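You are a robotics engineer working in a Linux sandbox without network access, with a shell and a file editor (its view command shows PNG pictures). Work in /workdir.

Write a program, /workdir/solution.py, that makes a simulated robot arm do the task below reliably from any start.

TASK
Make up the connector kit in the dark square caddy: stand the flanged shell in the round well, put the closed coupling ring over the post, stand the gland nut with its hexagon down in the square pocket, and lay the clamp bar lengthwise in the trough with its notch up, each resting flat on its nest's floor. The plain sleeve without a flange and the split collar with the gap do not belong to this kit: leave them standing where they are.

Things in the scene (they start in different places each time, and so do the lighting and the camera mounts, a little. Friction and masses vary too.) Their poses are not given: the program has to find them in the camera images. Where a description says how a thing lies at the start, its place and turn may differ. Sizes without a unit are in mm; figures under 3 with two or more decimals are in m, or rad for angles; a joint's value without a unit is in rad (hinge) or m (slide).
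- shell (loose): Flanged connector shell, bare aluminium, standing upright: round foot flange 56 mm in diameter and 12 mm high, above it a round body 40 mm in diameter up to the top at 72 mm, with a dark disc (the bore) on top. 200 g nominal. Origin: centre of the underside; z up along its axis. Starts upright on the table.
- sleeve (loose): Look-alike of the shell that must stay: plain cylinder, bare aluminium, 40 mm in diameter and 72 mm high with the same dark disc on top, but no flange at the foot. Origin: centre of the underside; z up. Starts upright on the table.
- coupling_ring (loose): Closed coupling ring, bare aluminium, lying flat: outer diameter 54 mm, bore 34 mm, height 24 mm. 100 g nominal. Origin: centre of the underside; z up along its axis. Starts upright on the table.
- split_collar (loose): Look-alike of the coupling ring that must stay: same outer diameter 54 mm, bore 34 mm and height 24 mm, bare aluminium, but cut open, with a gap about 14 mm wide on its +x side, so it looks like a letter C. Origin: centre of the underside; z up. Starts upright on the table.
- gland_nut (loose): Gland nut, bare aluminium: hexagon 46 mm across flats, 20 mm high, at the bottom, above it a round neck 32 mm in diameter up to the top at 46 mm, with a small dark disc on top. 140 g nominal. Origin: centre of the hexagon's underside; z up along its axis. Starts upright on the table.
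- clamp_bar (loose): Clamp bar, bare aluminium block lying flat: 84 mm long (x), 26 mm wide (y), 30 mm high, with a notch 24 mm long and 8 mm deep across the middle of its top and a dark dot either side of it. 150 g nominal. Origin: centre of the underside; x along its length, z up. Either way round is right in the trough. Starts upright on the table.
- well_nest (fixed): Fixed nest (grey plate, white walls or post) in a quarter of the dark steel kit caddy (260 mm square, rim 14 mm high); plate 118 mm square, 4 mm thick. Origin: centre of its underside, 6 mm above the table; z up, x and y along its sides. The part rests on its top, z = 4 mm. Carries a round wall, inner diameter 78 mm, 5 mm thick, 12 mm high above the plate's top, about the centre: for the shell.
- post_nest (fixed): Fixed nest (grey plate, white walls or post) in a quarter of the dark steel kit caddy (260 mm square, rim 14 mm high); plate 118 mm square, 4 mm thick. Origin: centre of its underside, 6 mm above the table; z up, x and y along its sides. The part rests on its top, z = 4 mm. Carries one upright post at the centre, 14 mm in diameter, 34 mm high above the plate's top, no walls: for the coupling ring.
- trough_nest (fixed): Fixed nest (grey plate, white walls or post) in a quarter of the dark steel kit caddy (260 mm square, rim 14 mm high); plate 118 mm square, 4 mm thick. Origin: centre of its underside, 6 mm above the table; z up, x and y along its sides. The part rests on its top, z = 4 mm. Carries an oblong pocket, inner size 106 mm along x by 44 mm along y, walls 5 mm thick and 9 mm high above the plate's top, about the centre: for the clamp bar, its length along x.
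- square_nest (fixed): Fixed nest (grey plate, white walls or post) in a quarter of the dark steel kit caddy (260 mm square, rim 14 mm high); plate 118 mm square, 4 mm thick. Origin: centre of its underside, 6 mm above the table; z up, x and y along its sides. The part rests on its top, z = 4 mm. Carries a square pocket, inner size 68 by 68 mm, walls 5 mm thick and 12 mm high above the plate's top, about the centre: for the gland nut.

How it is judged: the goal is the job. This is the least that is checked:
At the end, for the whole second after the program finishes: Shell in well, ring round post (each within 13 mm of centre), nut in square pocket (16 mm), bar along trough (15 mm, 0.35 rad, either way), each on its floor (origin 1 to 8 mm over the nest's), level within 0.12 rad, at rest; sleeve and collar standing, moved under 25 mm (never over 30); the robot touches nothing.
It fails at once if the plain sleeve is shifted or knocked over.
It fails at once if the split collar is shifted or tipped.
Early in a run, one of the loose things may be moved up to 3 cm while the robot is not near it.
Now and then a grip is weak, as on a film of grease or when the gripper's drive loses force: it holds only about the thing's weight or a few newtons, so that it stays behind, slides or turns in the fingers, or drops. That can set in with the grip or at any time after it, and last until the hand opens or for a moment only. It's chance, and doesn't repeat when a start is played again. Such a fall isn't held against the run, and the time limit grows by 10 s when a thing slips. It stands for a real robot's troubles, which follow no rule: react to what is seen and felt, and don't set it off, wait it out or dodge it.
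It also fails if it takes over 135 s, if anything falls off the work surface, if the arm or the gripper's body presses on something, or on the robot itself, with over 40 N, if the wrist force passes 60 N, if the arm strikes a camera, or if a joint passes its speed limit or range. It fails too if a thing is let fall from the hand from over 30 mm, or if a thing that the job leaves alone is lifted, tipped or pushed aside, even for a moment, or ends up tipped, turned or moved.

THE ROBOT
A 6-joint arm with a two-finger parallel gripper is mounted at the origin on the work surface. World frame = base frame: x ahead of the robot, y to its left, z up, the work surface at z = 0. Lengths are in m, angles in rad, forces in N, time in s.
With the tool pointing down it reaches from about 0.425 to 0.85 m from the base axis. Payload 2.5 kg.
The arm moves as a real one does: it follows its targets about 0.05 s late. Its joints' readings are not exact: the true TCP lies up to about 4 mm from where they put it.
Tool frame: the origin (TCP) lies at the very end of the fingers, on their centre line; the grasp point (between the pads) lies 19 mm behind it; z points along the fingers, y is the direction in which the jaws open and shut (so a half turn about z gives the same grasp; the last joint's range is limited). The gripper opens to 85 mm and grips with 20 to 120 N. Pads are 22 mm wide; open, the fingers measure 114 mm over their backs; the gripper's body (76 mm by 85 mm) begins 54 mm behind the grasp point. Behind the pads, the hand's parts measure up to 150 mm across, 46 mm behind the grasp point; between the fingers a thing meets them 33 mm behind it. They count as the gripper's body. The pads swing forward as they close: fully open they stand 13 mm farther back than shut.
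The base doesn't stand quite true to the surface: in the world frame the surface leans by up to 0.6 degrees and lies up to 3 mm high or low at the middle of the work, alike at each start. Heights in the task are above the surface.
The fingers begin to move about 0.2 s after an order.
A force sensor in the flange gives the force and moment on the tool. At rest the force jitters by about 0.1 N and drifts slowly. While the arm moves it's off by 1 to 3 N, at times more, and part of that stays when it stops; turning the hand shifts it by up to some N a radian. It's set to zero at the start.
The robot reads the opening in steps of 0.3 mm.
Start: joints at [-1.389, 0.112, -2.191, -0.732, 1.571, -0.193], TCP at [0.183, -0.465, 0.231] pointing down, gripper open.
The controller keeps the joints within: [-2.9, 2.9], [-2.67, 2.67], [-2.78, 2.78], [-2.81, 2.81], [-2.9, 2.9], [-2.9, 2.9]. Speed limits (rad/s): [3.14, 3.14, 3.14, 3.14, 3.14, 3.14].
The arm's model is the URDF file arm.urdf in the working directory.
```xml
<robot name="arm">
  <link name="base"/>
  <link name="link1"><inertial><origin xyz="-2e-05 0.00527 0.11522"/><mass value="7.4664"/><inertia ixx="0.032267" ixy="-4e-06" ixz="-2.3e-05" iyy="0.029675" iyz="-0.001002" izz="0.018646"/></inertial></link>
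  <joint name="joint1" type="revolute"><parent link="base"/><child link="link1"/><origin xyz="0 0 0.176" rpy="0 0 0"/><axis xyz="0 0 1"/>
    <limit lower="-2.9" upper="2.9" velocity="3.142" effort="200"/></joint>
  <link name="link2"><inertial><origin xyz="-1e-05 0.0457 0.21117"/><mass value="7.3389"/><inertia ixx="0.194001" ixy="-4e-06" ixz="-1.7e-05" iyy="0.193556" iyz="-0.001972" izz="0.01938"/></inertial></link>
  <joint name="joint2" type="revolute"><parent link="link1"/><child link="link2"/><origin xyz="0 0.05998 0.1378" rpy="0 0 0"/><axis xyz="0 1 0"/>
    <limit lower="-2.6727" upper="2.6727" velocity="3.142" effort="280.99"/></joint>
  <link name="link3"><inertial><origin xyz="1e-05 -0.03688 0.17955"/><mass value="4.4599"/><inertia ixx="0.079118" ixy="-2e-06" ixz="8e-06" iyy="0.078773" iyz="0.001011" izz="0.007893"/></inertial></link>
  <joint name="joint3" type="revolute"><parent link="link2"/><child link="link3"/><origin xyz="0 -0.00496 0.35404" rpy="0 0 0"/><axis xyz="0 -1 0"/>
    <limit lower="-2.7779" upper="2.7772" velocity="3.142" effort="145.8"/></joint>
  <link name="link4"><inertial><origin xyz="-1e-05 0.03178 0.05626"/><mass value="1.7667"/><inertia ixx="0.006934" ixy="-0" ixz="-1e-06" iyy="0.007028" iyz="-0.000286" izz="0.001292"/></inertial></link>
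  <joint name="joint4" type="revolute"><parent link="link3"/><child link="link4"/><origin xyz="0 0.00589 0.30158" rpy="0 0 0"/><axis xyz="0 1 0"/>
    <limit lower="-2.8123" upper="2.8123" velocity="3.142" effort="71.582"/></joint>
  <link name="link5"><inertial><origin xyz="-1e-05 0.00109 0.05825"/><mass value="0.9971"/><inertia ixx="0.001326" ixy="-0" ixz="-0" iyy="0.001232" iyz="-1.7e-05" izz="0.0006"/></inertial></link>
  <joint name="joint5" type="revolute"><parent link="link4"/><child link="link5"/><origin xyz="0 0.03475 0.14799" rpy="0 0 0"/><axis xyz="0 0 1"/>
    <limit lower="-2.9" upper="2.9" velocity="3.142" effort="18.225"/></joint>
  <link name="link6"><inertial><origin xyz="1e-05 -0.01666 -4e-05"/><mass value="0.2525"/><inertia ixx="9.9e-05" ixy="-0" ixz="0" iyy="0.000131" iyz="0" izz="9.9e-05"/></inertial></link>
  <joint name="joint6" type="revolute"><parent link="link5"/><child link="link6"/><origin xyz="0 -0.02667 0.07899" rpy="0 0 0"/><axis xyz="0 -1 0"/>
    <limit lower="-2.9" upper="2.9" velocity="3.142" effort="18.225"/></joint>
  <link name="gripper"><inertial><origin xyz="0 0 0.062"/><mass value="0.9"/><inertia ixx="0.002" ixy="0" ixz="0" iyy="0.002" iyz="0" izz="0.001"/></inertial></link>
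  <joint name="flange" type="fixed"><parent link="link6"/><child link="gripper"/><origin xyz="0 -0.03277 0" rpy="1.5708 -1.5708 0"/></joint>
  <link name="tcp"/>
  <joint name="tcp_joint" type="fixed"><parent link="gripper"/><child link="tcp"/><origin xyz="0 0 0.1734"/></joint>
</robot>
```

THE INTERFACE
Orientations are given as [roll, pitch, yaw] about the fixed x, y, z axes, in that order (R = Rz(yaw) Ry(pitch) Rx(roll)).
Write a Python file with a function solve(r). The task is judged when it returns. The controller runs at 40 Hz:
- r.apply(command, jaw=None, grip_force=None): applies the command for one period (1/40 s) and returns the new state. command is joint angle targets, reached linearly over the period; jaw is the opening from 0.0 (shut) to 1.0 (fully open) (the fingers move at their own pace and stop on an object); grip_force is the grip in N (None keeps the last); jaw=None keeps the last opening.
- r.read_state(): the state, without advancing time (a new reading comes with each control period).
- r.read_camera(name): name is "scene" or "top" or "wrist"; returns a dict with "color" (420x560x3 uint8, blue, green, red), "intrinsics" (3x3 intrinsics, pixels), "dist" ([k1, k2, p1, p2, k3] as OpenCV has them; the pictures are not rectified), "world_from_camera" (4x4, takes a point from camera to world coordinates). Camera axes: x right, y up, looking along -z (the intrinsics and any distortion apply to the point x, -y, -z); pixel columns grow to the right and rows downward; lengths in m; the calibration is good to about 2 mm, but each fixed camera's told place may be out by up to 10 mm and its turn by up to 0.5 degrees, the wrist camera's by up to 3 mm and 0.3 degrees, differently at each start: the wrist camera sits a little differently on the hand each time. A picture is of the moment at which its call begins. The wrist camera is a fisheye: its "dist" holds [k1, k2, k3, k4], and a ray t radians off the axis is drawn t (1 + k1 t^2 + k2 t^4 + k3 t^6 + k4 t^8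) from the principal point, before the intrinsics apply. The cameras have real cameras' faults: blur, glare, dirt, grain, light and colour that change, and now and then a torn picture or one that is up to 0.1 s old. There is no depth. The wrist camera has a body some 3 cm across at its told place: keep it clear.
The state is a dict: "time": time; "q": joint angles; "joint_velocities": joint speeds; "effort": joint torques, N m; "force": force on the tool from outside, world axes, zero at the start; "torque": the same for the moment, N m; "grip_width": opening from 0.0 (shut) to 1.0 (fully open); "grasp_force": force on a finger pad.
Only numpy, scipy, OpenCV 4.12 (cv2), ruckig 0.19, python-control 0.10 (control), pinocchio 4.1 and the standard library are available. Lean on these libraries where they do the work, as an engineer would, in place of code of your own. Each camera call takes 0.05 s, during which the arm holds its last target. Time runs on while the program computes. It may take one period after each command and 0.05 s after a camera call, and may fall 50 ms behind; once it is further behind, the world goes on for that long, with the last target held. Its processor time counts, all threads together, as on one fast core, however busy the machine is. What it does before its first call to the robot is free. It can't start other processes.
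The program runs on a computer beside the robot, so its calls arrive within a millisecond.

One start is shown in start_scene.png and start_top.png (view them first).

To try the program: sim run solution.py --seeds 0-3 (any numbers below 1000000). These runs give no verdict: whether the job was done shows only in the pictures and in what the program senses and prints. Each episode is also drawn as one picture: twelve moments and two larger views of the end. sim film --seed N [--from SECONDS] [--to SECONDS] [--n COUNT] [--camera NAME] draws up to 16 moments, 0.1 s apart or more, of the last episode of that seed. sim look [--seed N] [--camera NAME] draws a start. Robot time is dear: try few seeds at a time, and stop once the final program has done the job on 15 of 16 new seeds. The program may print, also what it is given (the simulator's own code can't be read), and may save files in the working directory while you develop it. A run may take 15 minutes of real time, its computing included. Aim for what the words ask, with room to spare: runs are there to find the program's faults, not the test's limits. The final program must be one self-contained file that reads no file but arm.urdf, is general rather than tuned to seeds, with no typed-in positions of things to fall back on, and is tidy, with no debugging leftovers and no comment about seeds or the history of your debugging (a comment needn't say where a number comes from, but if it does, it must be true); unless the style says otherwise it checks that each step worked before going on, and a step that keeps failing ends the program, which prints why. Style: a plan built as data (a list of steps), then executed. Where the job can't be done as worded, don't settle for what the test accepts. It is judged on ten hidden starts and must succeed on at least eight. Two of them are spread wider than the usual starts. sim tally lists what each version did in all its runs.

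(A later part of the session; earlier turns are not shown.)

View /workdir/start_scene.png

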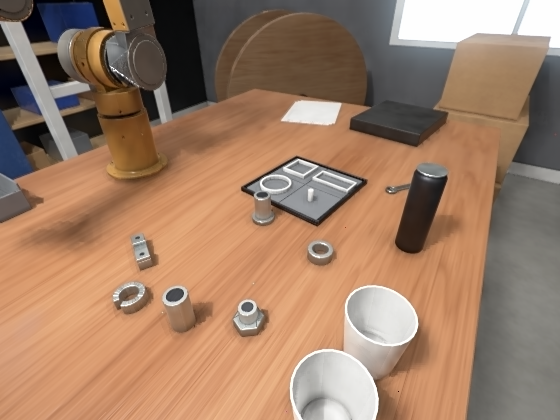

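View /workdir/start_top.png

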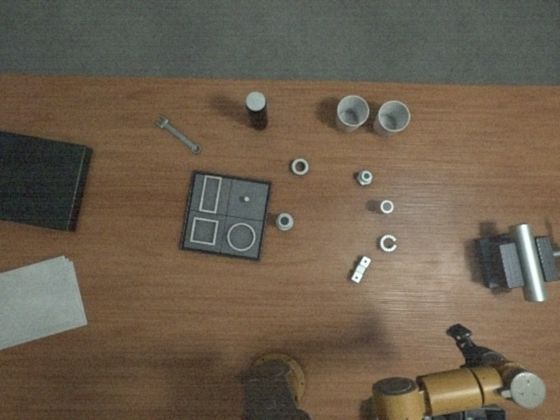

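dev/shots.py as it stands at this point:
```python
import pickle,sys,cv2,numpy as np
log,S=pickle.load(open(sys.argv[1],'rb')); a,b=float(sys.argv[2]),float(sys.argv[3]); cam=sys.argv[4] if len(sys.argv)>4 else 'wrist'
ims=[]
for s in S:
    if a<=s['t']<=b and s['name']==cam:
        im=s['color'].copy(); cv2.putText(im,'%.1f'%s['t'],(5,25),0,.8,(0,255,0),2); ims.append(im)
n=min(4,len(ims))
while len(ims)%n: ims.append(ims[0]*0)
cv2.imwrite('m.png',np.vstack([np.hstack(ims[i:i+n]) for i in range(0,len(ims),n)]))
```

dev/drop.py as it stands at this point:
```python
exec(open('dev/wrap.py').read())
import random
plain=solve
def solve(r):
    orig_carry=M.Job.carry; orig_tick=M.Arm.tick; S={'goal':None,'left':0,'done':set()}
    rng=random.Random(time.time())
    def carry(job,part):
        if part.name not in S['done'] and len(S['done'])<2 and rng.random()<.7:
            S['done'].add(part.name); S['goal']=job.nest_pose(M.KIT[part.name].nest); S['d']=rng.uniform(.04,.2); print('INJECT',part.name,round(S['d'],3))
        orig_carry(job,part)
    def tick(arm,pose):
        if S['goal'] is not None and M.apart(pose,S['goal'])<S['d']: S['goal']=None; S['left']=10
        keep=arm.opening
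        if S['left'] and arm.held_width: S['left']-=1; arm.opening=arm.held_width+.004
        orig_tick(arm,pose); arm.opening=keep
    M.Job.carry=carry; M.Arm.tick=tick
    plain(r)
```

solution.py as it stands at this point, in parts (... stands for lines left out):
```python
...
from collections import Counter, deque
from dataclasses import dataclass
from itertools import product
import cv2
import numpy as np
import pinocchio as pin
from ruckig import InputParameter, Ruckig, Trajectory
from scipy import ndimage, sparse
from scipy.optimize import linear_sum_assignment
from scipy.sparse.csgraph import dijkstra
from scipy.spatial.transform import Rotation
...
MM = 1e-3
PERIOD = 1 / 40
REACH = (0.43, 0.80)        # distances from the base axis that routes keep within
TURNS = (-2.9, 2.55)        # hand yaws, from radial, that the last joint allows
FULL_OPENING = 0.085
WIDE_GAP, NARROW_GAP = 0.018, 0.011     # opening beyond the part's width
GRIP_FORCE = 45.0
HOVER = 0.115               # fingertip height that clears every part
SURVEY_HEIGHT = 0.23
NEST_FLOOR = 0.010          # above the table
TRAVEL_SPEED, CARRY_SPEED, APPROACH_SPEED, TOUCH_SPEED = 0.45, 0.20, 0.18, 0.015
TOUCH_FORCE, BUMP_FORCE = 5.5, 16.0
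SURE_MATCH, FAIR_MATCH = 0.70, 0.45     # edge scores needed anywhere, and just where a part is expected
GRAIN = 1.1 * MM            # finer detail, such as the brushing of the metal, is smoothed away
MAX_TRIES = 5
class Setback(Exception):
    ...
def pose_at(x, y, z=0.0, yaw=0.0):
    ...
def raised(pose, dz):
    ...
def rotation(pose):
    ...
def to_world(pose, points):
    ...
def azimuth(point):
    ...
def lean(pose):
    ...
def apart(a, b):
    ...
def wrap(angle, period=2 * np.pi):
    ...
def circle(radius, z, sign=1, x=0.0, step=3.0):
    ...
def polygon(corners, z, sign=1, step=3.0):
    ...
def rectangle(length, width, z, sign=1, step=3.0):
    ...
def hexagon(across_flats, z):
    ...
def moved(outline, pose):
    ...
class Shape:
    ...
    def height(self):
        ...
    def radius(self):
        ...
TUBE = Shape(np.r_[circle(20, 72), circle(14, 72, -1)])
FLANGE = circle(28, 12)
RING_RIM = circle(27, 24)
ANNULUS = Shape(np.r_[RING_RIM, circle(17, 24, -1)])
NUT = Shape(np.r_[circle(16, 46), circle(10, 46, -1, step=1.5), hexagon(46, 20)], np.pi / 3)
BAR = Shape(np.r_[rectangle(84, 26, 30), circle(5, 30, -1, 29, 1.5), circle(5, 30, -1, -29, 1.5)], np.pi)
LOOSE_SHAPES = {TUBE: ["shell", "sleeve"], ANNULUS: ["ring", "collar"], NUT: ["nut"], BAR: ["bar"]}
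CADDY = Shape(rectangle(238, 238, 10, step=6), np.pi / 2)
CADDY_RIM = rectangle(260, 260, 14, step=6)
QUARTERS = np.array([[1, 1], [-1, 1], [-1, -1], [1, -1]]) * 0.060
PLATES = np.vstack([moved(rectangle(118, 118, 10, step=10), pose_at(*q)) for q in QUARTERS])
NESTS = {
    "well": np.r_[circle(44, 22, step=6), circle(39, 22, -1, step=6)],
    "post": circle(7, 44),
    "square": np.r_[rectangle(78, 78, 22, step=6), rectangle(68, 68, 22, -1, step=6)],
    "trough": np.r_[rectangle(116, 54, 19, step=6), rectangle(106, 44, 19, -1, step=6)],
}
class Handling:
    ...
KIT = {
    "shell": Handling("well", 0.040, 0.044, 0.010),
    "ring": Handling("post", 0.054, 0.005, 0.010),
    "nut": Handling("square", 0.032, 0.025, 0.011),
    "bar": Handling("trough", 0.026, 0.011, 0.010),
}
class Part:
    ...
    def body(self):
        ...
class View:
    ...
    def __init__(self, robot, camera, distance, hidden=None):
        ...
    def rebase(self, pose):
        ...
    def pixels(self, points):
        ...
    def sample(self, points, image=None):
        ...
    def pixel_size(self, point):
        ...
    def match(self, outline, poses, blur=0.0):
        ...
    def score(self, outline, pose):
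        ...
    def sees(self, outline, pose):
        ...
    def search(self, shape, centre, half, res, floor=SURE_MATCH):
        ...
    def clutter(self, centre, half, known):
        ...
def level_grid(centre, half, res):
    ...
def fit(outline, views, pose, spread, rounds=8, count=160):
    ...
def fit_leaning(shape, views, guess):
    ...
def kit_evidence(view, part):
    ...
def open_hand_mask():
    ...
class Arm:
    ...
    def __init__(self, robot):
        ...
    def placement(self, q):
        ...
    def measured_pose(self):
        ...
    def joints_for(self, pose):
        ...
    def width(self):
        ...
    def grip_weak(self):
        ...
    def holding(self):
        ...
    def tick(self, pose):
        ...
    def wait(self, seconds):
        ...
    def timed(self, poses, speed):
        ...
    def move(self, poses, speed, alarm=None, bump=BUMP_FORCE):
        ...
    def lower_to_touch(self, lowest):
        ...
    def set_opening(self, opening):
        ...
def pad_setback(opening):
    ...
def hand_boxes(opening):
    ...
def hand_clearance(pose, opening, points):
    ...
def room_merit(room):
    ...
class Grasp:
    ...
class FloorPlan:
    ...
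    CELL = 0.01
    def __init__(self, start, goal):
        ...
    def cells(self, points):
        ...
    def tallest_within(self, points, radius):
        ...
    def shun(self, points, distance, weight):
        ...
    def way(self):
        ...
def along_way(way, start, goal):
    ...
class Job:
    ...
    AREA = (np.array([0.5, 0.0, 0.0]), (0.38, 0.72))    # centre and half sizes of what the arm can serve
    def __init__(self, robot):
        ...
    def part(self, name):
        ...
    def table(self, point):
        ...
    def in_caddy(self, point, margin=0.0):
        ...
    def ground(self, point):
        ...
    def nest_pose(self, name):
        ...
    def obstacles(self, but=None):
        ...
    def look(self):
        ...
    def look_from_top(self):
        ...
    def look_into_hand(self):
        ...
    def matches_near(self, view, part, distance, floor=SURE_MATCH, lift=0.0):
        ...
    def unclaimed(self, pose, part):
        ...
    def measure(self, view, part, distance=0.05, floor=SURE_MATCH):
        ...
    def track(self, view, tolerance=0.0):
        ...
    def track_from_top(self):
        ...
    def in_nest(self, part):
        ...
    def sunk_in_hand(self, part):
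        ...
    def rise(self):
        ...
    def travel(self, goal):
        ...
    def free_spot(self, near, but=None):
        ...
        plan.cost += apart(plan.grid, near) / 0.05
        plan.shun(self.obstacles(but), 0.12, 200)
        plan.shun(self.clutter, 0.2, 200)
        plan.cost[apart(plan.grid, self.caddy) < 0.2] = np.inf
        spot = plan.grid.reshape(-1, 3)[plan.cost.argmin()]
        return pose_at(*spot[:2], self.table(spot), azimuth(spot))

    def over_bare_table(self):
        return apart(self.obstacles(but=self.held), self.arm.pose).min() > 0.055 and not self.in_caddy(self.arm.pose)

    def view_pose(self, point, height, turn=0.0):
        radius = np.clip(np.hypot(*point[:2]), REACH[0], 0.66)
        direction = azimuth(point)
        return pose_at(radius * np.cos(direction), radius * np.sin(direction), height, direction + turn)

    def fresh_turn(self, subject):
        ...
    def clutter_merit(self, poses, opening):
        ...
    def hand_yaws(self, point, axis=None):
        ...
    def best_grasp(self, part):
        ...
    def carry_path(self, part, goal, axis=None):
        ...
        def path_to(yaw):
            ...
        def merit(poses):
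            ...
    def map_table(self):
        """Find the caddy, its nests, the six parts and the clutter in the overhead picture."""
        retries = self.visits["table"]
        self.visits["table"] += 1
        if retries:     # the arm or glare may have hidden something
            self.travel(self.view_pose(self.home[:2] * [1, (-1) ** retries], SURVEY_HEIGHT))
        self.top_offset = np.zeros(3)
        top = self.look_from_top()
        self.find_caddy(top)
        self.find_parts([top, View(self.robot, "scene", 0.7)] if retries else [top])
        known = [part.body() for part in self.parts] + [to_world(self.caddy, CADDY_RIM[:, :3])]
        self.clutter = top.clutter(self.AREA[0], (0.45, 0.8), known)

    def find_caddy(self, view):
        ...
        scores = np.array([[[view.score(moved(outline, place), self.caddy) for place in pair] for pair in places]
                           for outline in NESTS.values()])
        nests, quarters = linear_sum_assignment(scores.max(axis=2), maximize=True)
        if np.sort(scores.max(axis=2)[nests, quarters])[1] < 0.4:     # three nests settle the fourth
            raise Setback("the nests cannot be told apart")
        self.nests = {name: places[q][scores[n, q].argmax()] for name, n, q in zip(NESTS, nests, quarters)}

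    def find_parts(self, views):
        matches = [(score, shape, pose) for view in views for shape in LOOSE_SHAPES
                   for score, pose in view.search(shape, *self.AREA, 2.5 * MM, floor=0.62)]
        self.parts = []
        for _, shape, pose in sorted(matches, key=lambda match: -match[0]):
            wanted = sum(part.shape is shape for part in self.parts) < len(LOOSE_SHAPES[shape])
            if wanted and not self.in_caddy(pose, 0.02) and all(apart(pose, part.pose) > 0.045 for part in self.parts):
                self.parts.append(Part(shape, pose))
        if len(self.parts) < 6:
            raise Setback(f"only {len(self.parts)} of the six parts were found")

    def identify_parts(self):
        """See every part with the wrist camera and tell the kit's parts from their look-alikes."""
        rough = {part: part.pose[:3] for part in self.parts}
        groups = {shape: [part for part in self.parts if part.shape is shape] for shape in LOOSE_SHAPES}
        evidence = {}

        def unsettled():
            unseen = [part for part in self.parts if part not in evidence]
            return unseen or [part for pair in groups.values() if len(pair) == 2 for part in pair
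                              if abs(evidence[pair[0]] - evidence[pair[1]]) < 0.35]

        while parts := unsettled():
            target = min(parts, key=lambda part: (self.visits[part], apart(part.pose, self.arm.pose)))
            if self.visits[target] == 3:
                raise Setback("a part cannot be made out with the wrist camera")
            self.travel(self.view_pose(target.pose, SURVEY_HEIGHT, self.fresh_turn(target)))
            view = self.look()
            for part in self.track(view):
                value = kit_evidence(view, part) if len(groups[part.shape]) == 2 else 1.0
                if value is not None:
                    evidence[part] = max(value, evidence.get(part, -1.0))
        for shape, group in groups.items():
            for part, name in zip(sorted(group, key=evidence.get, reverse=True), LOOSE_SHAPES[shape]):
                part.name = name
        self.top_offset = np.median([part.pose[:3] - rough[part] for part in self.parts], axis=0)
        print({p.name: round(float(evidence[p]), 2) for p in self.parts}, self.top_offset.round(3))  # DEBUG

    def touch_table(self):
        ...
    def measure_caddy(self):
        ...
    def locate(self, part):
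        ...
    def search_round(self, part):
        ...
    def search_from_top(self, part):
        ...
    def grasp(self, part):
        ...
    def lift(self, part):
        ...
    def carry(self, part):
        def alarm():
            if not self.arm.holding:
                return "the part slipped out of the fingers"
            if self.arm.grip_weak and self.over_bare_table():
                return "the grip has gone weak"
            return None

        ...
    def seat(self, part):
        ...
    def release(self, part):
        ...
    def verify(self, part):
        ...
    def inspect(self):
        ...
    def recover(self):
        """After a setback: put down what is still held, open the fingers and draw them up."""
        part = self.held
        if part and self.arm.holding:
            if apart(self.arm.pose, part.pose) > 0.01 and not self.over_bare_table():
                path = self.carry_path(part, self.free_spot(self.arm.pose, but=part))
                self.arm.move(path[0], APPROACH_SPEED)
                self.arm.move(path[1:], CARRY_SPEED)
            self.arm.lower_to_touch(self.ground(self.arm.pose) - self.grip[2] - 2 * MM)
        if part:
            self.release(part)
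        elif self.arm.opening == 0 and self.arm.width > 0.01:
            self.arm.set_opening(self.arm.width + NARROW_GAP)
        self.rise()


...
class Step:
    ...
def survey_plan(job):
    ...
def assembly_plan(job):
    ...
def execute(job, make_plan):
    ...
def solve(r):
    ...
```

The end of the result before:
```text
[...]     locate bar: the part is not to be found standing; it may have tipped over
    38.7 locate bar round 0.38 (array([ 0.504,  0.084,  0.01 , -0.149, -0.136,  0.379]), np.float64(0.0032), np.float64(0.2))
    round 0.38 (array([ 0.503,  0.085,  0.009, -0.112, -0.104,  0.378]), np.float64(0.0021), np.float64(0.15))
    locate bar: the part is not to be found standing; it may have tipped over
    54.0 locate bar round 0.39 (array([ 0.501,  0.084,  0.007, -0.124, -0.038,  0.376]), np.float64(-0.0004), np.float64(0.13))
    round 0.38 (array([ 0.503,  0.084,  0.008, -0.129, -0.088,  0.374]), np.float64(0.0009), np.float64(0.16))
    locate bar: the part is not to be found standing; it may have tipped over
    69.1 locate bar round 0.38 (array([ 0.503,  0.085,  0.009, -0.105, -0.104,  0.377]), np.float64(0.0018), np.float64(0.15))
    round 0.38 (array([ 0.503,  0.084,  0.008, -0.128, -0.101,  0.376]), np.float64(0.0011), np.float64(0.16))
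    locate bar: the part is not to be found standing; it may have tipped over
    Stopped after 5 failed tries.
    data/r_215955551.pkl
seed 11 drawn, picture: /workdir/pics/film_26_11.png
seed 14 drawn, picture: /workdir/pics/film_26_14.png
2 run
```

```bash
cd /workdir; python dev/shots.py data/r_215955551.pkl 22 29.5; cp m.png m0.png; python dev/shots.py data/r_215966929.pkl 35 53; cp m.png m1.png;  python dev/shots.py data/r_215966929.pkl 79 91; python -c "
import cv2,numpy as np
cv2.imwrite('m.png',np.vstack([cv2.copyMakeBorder(i,0,0,0,2240-i.shape[1],0) for i in map(cv2.imread,['m0.png','m1.png','m.png'])]))"
```

View /workdir/m.png

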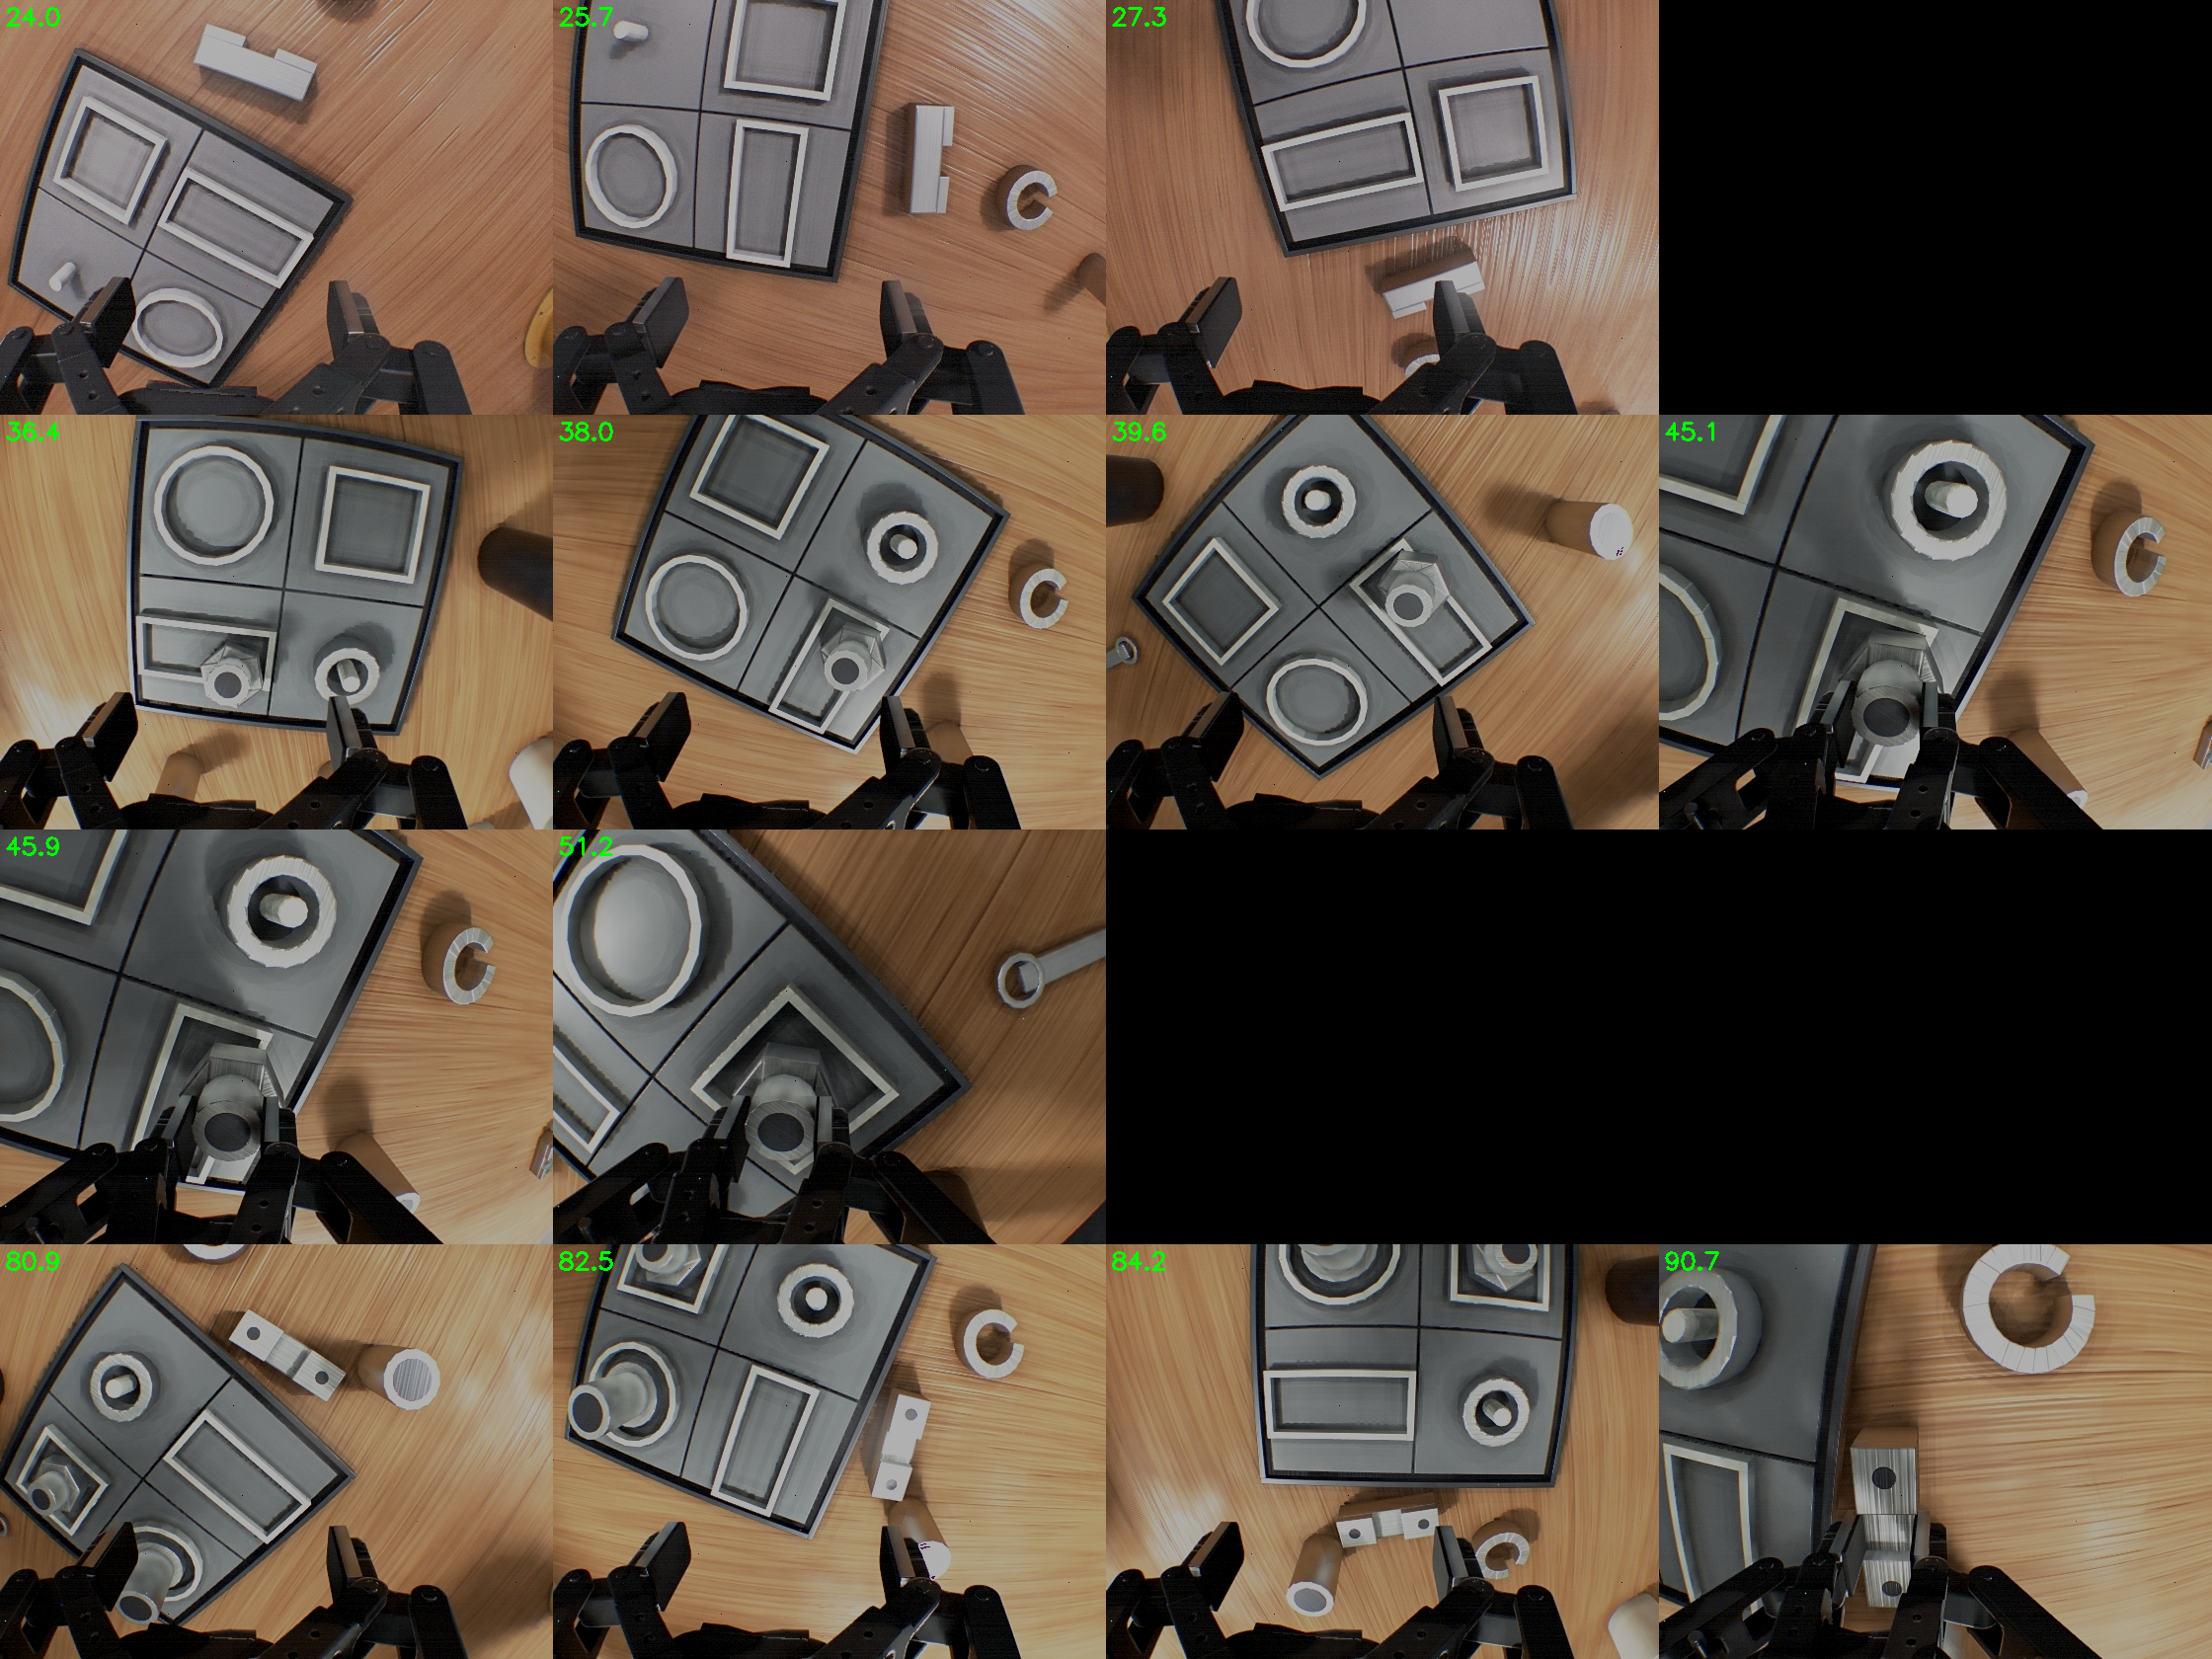

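```bash
cd /workdir; cat > dev/edit4.py <<'E'
exec(open('dev/ed.py').read())
rep('self.find_parts([top, View(self.robot, "scene", 0.7)] if retries else [top])','self.find_parts(top)')
rep("def find_parts(self, views):","def find_parts(self, view):")
rep("for view in views for shape in LOOSE_SHAPES","for shape in LOOSE_SHAPES")
rep("floor=0.62)]","floor=0.55)]")
rep("# the arm or glare may have hidden something","# the arm may have hidden something")
between("    def over_bare_table","    def view_pose",'''    def over_bare_table(self, margin):
        return apart(self.obstacles(but=self.held), self.arm.pose).min() > margin and not self.in_caddy(self.arm.pose)

''')
rep("self.arm.grip_weak and self.over_bare_table():","self.arm.grip_weak and self.over_bare_table(0.08):")
rep("not self.over_bare_table():","not self.over_bare_table(0.05):")
save()
E
python dev/edit4.py
python - <<'E'
import glob,pickle,numpy as np,sys
sys.path.insert(0,'.')
for f in sorted(glob.glob('data/r_*'))[:-2]:
    l,_=pickle.load(open(f,'rb')); h=(l[:,-1]==0)&(l[:,1]>.2)
    seg=np.split(np.arange(len(l)),np.flatnonzero(np.diff(h))+1); o=[]
    for s in seg:
        if h[s[0]] and l[s,2].max()>30:
            s=s[np.argmax(l[s,2]>30)+3:]; w=s[l[s,2]<30]
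            if len(w): o.append((round(l[s[0],0],1),round(l[w[0],0]-l[s[0],0],2),len(w),round(np.median(l[w,2]),1)))
    print(f,np.array(o).tolist())
from solution import *
class F:
    def read_state(s): return dict(q=np.array([-1.389,0.112,-2.191,-0.732,1.571,-0.193]),force=np.zeros(3))
a=Arm(F())
for r in (.43,.41,.39,.37,.8):
  for z in (.005,.12):
    try:
        for p in np.linspace(a.pose,pose_at(r,0,z,0),200): a.q=a.joints_for(p); a.pose=p
        print(r,z,a.q.round(2))
    except Setback as e: print(r,z,e,a.q.round(2))
E
cat > dev/drop.py <<'E'
exec(open('dev/wrap.py').read())
import random
plain=solve
def solve(r):
    orig_carry=M.Job.carry; orig_tick=M.Arm.tick; S={'goal':None,'left':0,'done':set()}
    rng=random.Random(time.time()); drop,miss=rng.choice([('shell','ring'),('ring','nut'),('shell','bar'),('ring','shell')])
    def carry(job,part):
        nest=M.KIT[part.name].nest; first=part.name not in S['done']; S['done'].add(part.name); keep=job.nests[nest]
        if first and part.name==drop: S['goal']=job.nest_pose(nest); S['d']=rng.uniform(.06,.22); print('INJECT drop',part.name,round(S['d'],3))
        if first and part.name==miss: job.nests[nest]=keep+[.013,.013,0,0,0,0]; print('INJECT miss',part.name)
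        try: orig_carry(job,part)
        finally: job.nests[nest]=keep
    def tick(arm,pose):
        if S['goal'] is not None and M.apart(pose,S['goal'])<S['d']: S['goal']=None; S['left']=10
        keep=arm.opening
        if S['left'] and arm.held_width: S['left']-=1; arm.opening=arm.held_width+.004
        orig_tick(arm,pose); arm.opening=keep
    M.Job.carry=carry; M.Arm.tick=tick
    plain(r)
E
sim run dev/drop.py --seeds 15-18 | cut -c1-170 | grep -vE "^    (grip|in hand|inspect)"
```

```text
data/r_214972376.pkl [[31.2, 0.18, 13.0, 2.6]]
data/r_214984899.pkl [[18.9, 0.2, 41.0, 5.3]]
data/r_215343805.pkl []
data/r_215369991.pkl []
data/r_215371955.pkl []
data/r_215417762.pkl [[50.4, 0.15, 20.0, 8.0]]
data/r_215588630.pkl []
data/r_215589496.pkl []
data/r_215591184.pkl []
data/r_215605764.pkl []
data/r_215624020.pkl [[32.5, 0.15, 72.0, 8.7], [38.6, 0.15, 72.0, 7.0]]
data/r_215667417.pkl []
data/r_215669297.pkl []
data/r_215680620.pkl []
0.43 0.005 [-0.22  0.93 -2.52 -1.88  1.57 -0.22]
0.43 0.12 [-0.22  0.35 -2.55 -1.34  1.57 -0.22]
0.41 0.005 [-0.24  0.97 -2.58 -1.98  1.57 -0.24]
0.41 0.12 [-0.24  0.33 -2.62 -1.38  1.57 -0.24]
0.39 0.005 [-0.25  1.02 -2.64 -2.09  1.57 -0.25]
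0.39 0.12 [-0.25  0.31 -2.69 -1.42  1.57 -0.25]
0.37 0.005 [-0.26  1.09 -2.7  -2.23  1.57 -0.26]
0.37 0.12 the joints cannot follow the path [-0.26  0.85 -2.76 -2.04  1.57 -0.26]
0.8 0.005 [-0.12  1.24 -1.02 -0.69  1.57 -0.12]
0.8 0.12 [-0.12  1.03 -1.05 -0.5   1.57 -0.12]
seed 15: ran (86.72 s, 4.87 s of it while the program computed)
  peaks (forces smoothed over 0.04 s; joint_speed as a share of its limit): {'wrist_N': 12.84, 'joint_speed': 0.5}
  printed:
    0.0 map_table None 1.2 identify_parts None {'ring': 0.89, 'collar': -0.24, 'sleeve': -0.19, 'bar': 1.0, 'nut': 1.0, 'shell': 0.97} [0.002 0.    0.   ]
    5.4 touch_table None 9.8 measure_caddy None caddy 0.8394758 [0.5683 0.2547 0.0093 0.     0.     1.2925] [ 0.4582 -0.1175  0.0037]
    12.7 locate bar 14.8 grasp bar room 0.0325 turn -0.99 0.018
    17.1 lift bar sunk 0.63 0.0
    17.9 carry bar carry 37 under [44.0, 44.0, 44.0, 44.0, 46.0, 49.0, 49.0, 49.0] turn -0.83
    20.8 seat bar seat -0.8
    23.1 release bar 24.4 verify bar placed [-0.6 -0. ] 0.006 0.89
    25.3 locate shell 27.6 grasp shell room 0.0257 turn 0.5 0.018
    29.7 lift shell sunk 0.83 0.0
    30.5 carry shell INJECT drop shell 0.082
    carry 47 under [42.0, 42.0, 42.0, 42.0, 42.0, 42.0, 47.0, 59.0, 61.0, 61.0] turn 0.0
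    carry shell: the part slipped out of the fingers
    35.1 locate shell round 0.2 (array([0.5  , 0.223, 0.029, 0.493, 0.076, 0.   ]), np.float64(0.0107), np.float64(0.5))
    round 0.22 (array([ 0.508,  0.26 ,  0.027,  0.493, -0.252,  0.   ]), np.float64(0.0077), np.float64(0.55))
    locate shell: the part is not to be found standing; it may have tipped over
    48.0 locate shell round 0.21 (array([ 0.501,  0.237,  0.016,  0.101, -0.134,  0.   ]), np.float64(-0.0032), np.float64(0.17))
    round 0.2 (array([0.497, 0.224, 0.03 , 0.506, 0.128, 0.   ]), np.float64(0.0113), np.float64(0.52))
    locate shell: the part is not to be found standing; it may have tipped over
    60.4 locate shell round 0.2 (array([ 0.499,  0.207,  0.024, -0.344, -0.088,  0.   ]), np.float64(0.0059), np.float64(0.35))
    round 0.17 (array([ 0.518,  0.216,  0.013, -0.156,  0.07 ,  0.   ]), np.float64(-0.0056), np.float64(0.17))
    locate shell: the part is not to be found standing; it may have tipped over
    73.0 locate shell round 0.21 (array([0.496, 0.224, 0.031, 0.512, 0.134, 0.   ]), np.float64(0.0119), np.float64(0.53))
    round 0.2 (array([0.493, 0.224, 0.031, 0.518, 0.183, 0.   ]), np.float64(0.012), np.float64(0.55))
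    locate shell: the part is not to be found standing; it may have tipped over
    Stopped after 5 failed tries.
    data/r_216174185.pkl
seed 16: stopped at 135.01 s: out of time (135.01 s, 3.57 s of it while the program computed)
  peaks (forces smoothed over 0.04 s; joint_speed as a share of its limit): {'wrist_N': 10.24, 'joint_speed': 0.51}
  printed:
    0.0 map_table None 1.2 identify_parts None {'ring': 0.94, 'sleeve': -0.18, 'shell': 0.97, 'collar': -0.07, 'bar': 1.0, 'nut': 1.0} [0.009 0.01  0.   ]
    9.4 touch_table None 14.1 measure_caddy None caddy 0.81596494 [0.5929 0.2027 0.0073 0.     0.     1.4715] [ 0.4345 -0.3133  0.0024]
    17.4 locate nut 19.4 grasp nut room 0.0278 turn 0.83 0.018
    21.6 lift nut sunk 0.75 0.0
    22.4 carry nut carry 31 under [41.0, 45.0, 49.0, 55.0, 73.0, 66.0, 53.0] turn 0.0
    24.9 seat nut seat 0.9
    27.6 release nut 28.8 verify nut placed [ 0.3 -0.4] -1.176 0.78
    29.6 locate ring 31.7 grasp ring room 0.0249 turn 0.0 0.018
    33.9 lift ring sunk 0.82 0.5
    34.6 carry ring INJECT drop ring 0.145
    carry 28 under [36.0, 36.0, 40.0, 49.0, 71.0, 72.0] turn 0.0
    carry ring: the part slipped out of the fingers
    38.2 locate ring round 0.87 (array([ 0.543,  0.06 ,  0.02 ,  0.359, -0.069,  0.   ]), np.float64(0.0142), np.float64(0.37))
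    43.9 grasp ring room 0.0099 turn -0.0 0.018
    48.4 lift ring sunk 0.61 1.0
    49.2 carry ring carry 11 under [68.0, 68.0, 68.0] turn 0.0
    50.8 seat ring seat 5.9
    sunk 0.41 3.5
    54.6 release ring 55.8 verify ring placed [-3.3 -0.3] -1.472 0.83
    56.5 locate bar 58.4 grasp bar room 0.0371 turn 0.86 0.018
    60.7 lift bar sunk 0.69 0.5
    61.5 carry bar carry 36 under [35.0, 35.0, 35.0, 35.0, 41.0, 47.0, 47.0, 47.0] turn -0.29
    64.3 seat bar seat 0.1
    66.7 release bar 68.0 verify bar placed [-0.9 -1.2] 0.018 0.82
    68.9 locate shell 71.3 grasp shell room 1.0 turn 0.0 0.018
    73.3 lift shell sunk 0.57 -1.0
    74.1 carry shell INJECT miss shell
    carry 120 under [42.0, 42.0, 42.0, 42.0, 42.0, 42.0, 42.0, 42.0, 46.0, 51.0, 51.0, 51.0, 51.0, 51.0, 44.0, 42.0, 44.0, 51.0, 51.0, 44.0, 43.0, 54.0, 59.0, 59.0] turn 
    81.5 seat shell seat 11.9
    sunk 0.75 1.0
    seat shell: the part stopped above its nest's floor
    90.9 locate shell round 0.91 (array([ 0.441,  0.459,  0.017,  0.097, -0.128,  0.   ]), np.float64(0.0082), np.float64(0.16))
    96.5 grasp shell room 0.083 turn 0.01 0.018
    100.8 lift shell sunk 0.8 0.5
    101.5 carry shell carry 35 under [49.0, 49.0, 49.0, 50.0, 53.0, 59.0, 59.0] turn 0.0
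    104.3 seat shell seat 13.6
    sunk 0.65 0.0
    seat shell: the part stopped above its nest's floor
    113.0 locate shell round 0.91 (array([ 0.456,  0.468,  0.017,  0.085, -0.092,  0.   ]), np.float64(0.0076), np.float64(0.13))
    118.4 grasp shell room 0.0884 turn 0.0 0.018
    122.6 lift shell sunk 0.79 0.5
    123.4 carry shell carry 33 under [49.0, 49.0, 49.0, 50.0, 56.0, 59.0, 59.0] turn 0.0
    126.1 seat shell seat 8.9
    sunk 0.53 1.0
    seat shell: the part stopped above its nest's floor
seed 17: stopped at 145.01 s: out of time (145.01 s, 7.65 s of it while the program computed)
  peaks (forces smoothed over 0.04 s; joint_speed as a share of its limit): {'wrist_N': 26.57, 'joint_speed': 0.44}
  printed:
    0.0 map_table None 1.2 identify_parts None {'ring': 0.87, 'sleeve': -0.15, 'shell': 0.93, 'bar': 1.0, 'collar': -0.04, 'nut': 1.0} [ 0.016 -0.01   0.   ]
    4.3 touch_table None 8.7 measure_caddy None caddy 0.7367363 [0.4898 0.1538 0.0075 0.     0.     1.4816] [ 0.3563 -0.2562  0.0026]
    11.8 locate nut 13.6 grasp nut room 0.0095 turn 0.0 0.018
    15.8 lift nut sunk 0.63 0.0
    16.6 carry nut INJECT miss nut
    carry 33 under [44.0, 44.0, 44.0, 46.0, 50.0, 52.0, 52.0] turn 0.0
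    19.4 seat nut seat 12.2
    sunk 0.44 0.5
    seat nut: the part stopped above its nest's floor
    27.2 locate nut round 0.85 (array([ 0.544,  0.401,  0.008,  0.011, -0.013,  0.296]), np.float64(-0.0028), np.float64(0.02))
    33.0 grasp nut room 0.0801 turn 0.0 0.018
    37.5 lift nut sunk 0.52 0.0
    38.3 carry nut carry 21 under [43.0, 45.0, 52.0, 52.0, 52.0] turn 0.0
    40.2 seat nut seat 0.5
    42.8 release nut 43.9 verify nut placed [0.1 0.6] -1.456 0.73
    44.8 locate shell 46.8 grasp shell room 0.0266 turn 0.5 0.018
    48.8 lift shell sunk 0.79 0.0
    49.6 carry shell carry 111 under [44.0, 44.0, 44.0, 44.0, 44.0, 44.0, 44.0, 44.0, 44.0, 44.0, 44.0, 44.0, 44.0, 44.0, 44.0, 44.0, 44.0, 44.0, 45.0, 51.0, 59.0, 59.0, 
    56.6 seat shell seat 0.0
    59.7 release shell 60.7 verify shell placed [0.4 0.3] -1.482 0.77
    61.5 locate ring 63.6 grasp ring room 0.0854 turn 0.0 0.018
    65.8 lift ring sunk 0.9 13.000000000000002
    lift ring: the grip is weak
    69.0 locate ring 70.0 grasp ring room 0.0838 turn 0.0 0.018
    72.2 lift ring sunk 0.89 0.5
    73.0 carry ring INJECT drop ring 0.145
    carry 32 under [36.0, 38.0, 44.0, 47.0, 53.0, 72.0, 72.0] turn 0.0
    carry ring: the part slipped out of the fingers
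    76.9 locate bar 79.1 grasp bar room 0.108 turn 0.51 0.018
    81.4 lift bar sunk 0.64 0.0
    82.1 carry bar carry 43 under [34.0, 34.0, 34.0, 34.0, 34.0, 37.0, 45.0, 47.0, 47.0] turn -0.23
    carry bar: the hand bumped into something
    90.7 locate bar round 0.89 (array([ 0.523, -0.162, -0.   ,  0.011, -0.023,  2.858]), np.float64(-0.0045), np.float64(0.03))
    97.5 grasp bar room 0.0665 turn 0.02 0.018
    102.0 lift bar sunk 0.65 0.5
    102.8 carry bar carry 27 under [35.0, 35.0, 41.0, 47.0, 47.0, 47.0] turn -0.23
    carry bar: the hand bumped into something
    110.3 locate bar round 0.89 (array([ 0.53 , -0.158, -0.   ,  0.007, -0.022,  2.868]), np.float64(-0.0045), np.float64(0.02))
    117.2 grasp bar room 0.0673 turn 0.01 0.018
    121.7 lift bar sunk 0.65 0.5
    122.4 carry bar carry 25 under [35.0, 36.0, 43.0, 47.0, 47.0] turn -0.23
    carry bar: the hand bumped into something
    129.6 locate bar round 0.89 (array([ 0.525, -0.158, -0.   ,  0.008, -0.021,  2.883]), np.float64(-0.0046), np.float64(0.02))
    136.4 grasp bar room 0.0644 turn 0.03 0.018
    140.9 lift bar sunk 0.64 0.5
    141.7 carry bar carry 25 under [35.0, 36.0, 43.0, 47.0, 47.0] turn -0.23
    carry bar: the hand bumped into something
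seed 18: ran (123.12 s, 3.95 s of it while the program computed)
  peaks (forces smoothed over 0.04 s; joint_speed as a share of its limit): {'wrist_N': 15.37, 'joint_speed': 0.63}
  printed:
    0.0 map_table None 1.3 identify_parts None {'ring': 0.76, 'sleeve': -0.07, 'nut': 1.0, 'shell': 0.93, 'bar': 1.0, 'collar': 0.01} [ 0.002 -0.003  0.   ]
    9.3 touch_table None 14.0 measure_caddy None caddy 0.59564835 [0.5483 0.2492 0.0086 0.     0.     1.3133] [ 0.5381 -0.2202  0.0031]
    17.0 locate ring 19.3 grasp ring room 0.0337 turn 0.0 0.018
    21.5 lift ring sunk 0.64 0.5
    22.3 carry ring INJECT miss ring
    carry 33 under [41.0, 50.0, 51.0, 51.0, 56.0, 73.0, 74.0] turn 0.0
    25.0 seat ring seat 34.0
    sunk 0.54 0.0
    seat ring: the part stopped above its nest's floor
    32.8 locate ring round 0.79 (array([ 0.311,  0.327,  0.015,  0.12 , -0.123,  0.   ]), np.float64(0.0053), np.float64(0.17))
    38.5 grasp ring room 0.061 turn 0.01 0.018
    43.1 lift ring sunk 0.66 0.5
    43.8 carry ring carry 17 under [42.0, 50.0, 72.0, 74.0] turn 0.0
    45.9 seat ring seat 8.7
    sunk 0.38 -0.5
    seat ring: the part stopped above its nest's floor
    55.0 locate ring round 0.8 (array([ 0.305,  0.317,  0.014,  0.107, -0.114,  0.   ]), np.float64(0.0051), np.float64(0.16))
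    60.6 grasp ring room 0.0637 turn 0.01 0.018
    65.2 lift ring sunk 0.66 0.5
    66.0 carry ring carry 21 under [41.0, 43.0, 56.0, 73.0, 74.0] turn 0.0
    68.2 seat ring seat 8.3
    sunk 0.39 -1.0
    seat ring: the part stopped above its nest's floor
    77.3 locate ring round 0.81 (array([ 0.305,  0.318,  0.014,  0.114, -0.112,  0.   ]), np.float64(0.0051), np.float64(0.16))
    83.0 grasp ring room 0.0637 turn 0.01 0.018
    87.5 lift ring sunk 0.67 0.5
    88.3 carry ring carry 22 under [41.0, 43.0, 56.0, 73.0, 74.0] turn 0.0
    90.4 seat ring seat 8.4
    sunk 0.39 -0.5
    seat ring: the part stopped above its nest's floor
    99.6 locate ring round 0.8 (array([ 0.305,  0.318,  0.014,  0.117, -0.111,  0.   ]), np.float64(0.0051), np.float64(0.16))
    105.2 grasp ring room 0.0634 turn 0.01 0.018
    109.8 lift ring sunk 0.67 0.5
    110.6 carry ring carry 22 under [41.0, 43.0, 56.0, 73.0, 74.0] turn 0.0
    112.7 seat ring seat 8.7
    sunk 0.38 -0.5
    seat ring: the part stopped above its nest's floor
    Stopped after 5 failed tries.
    data/r_216208956.pkl
seed 15 drawn, picture: /workdir/pics/film_30_15.png
seed 16 drawn, picture: /workdir/pics/film_30_16.png
seed 17 drawn, picture: /workdir/pics/film_30_17.png
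seed 18 drawn, picture: /workdir/pics/film_30_18.png
4 run
```

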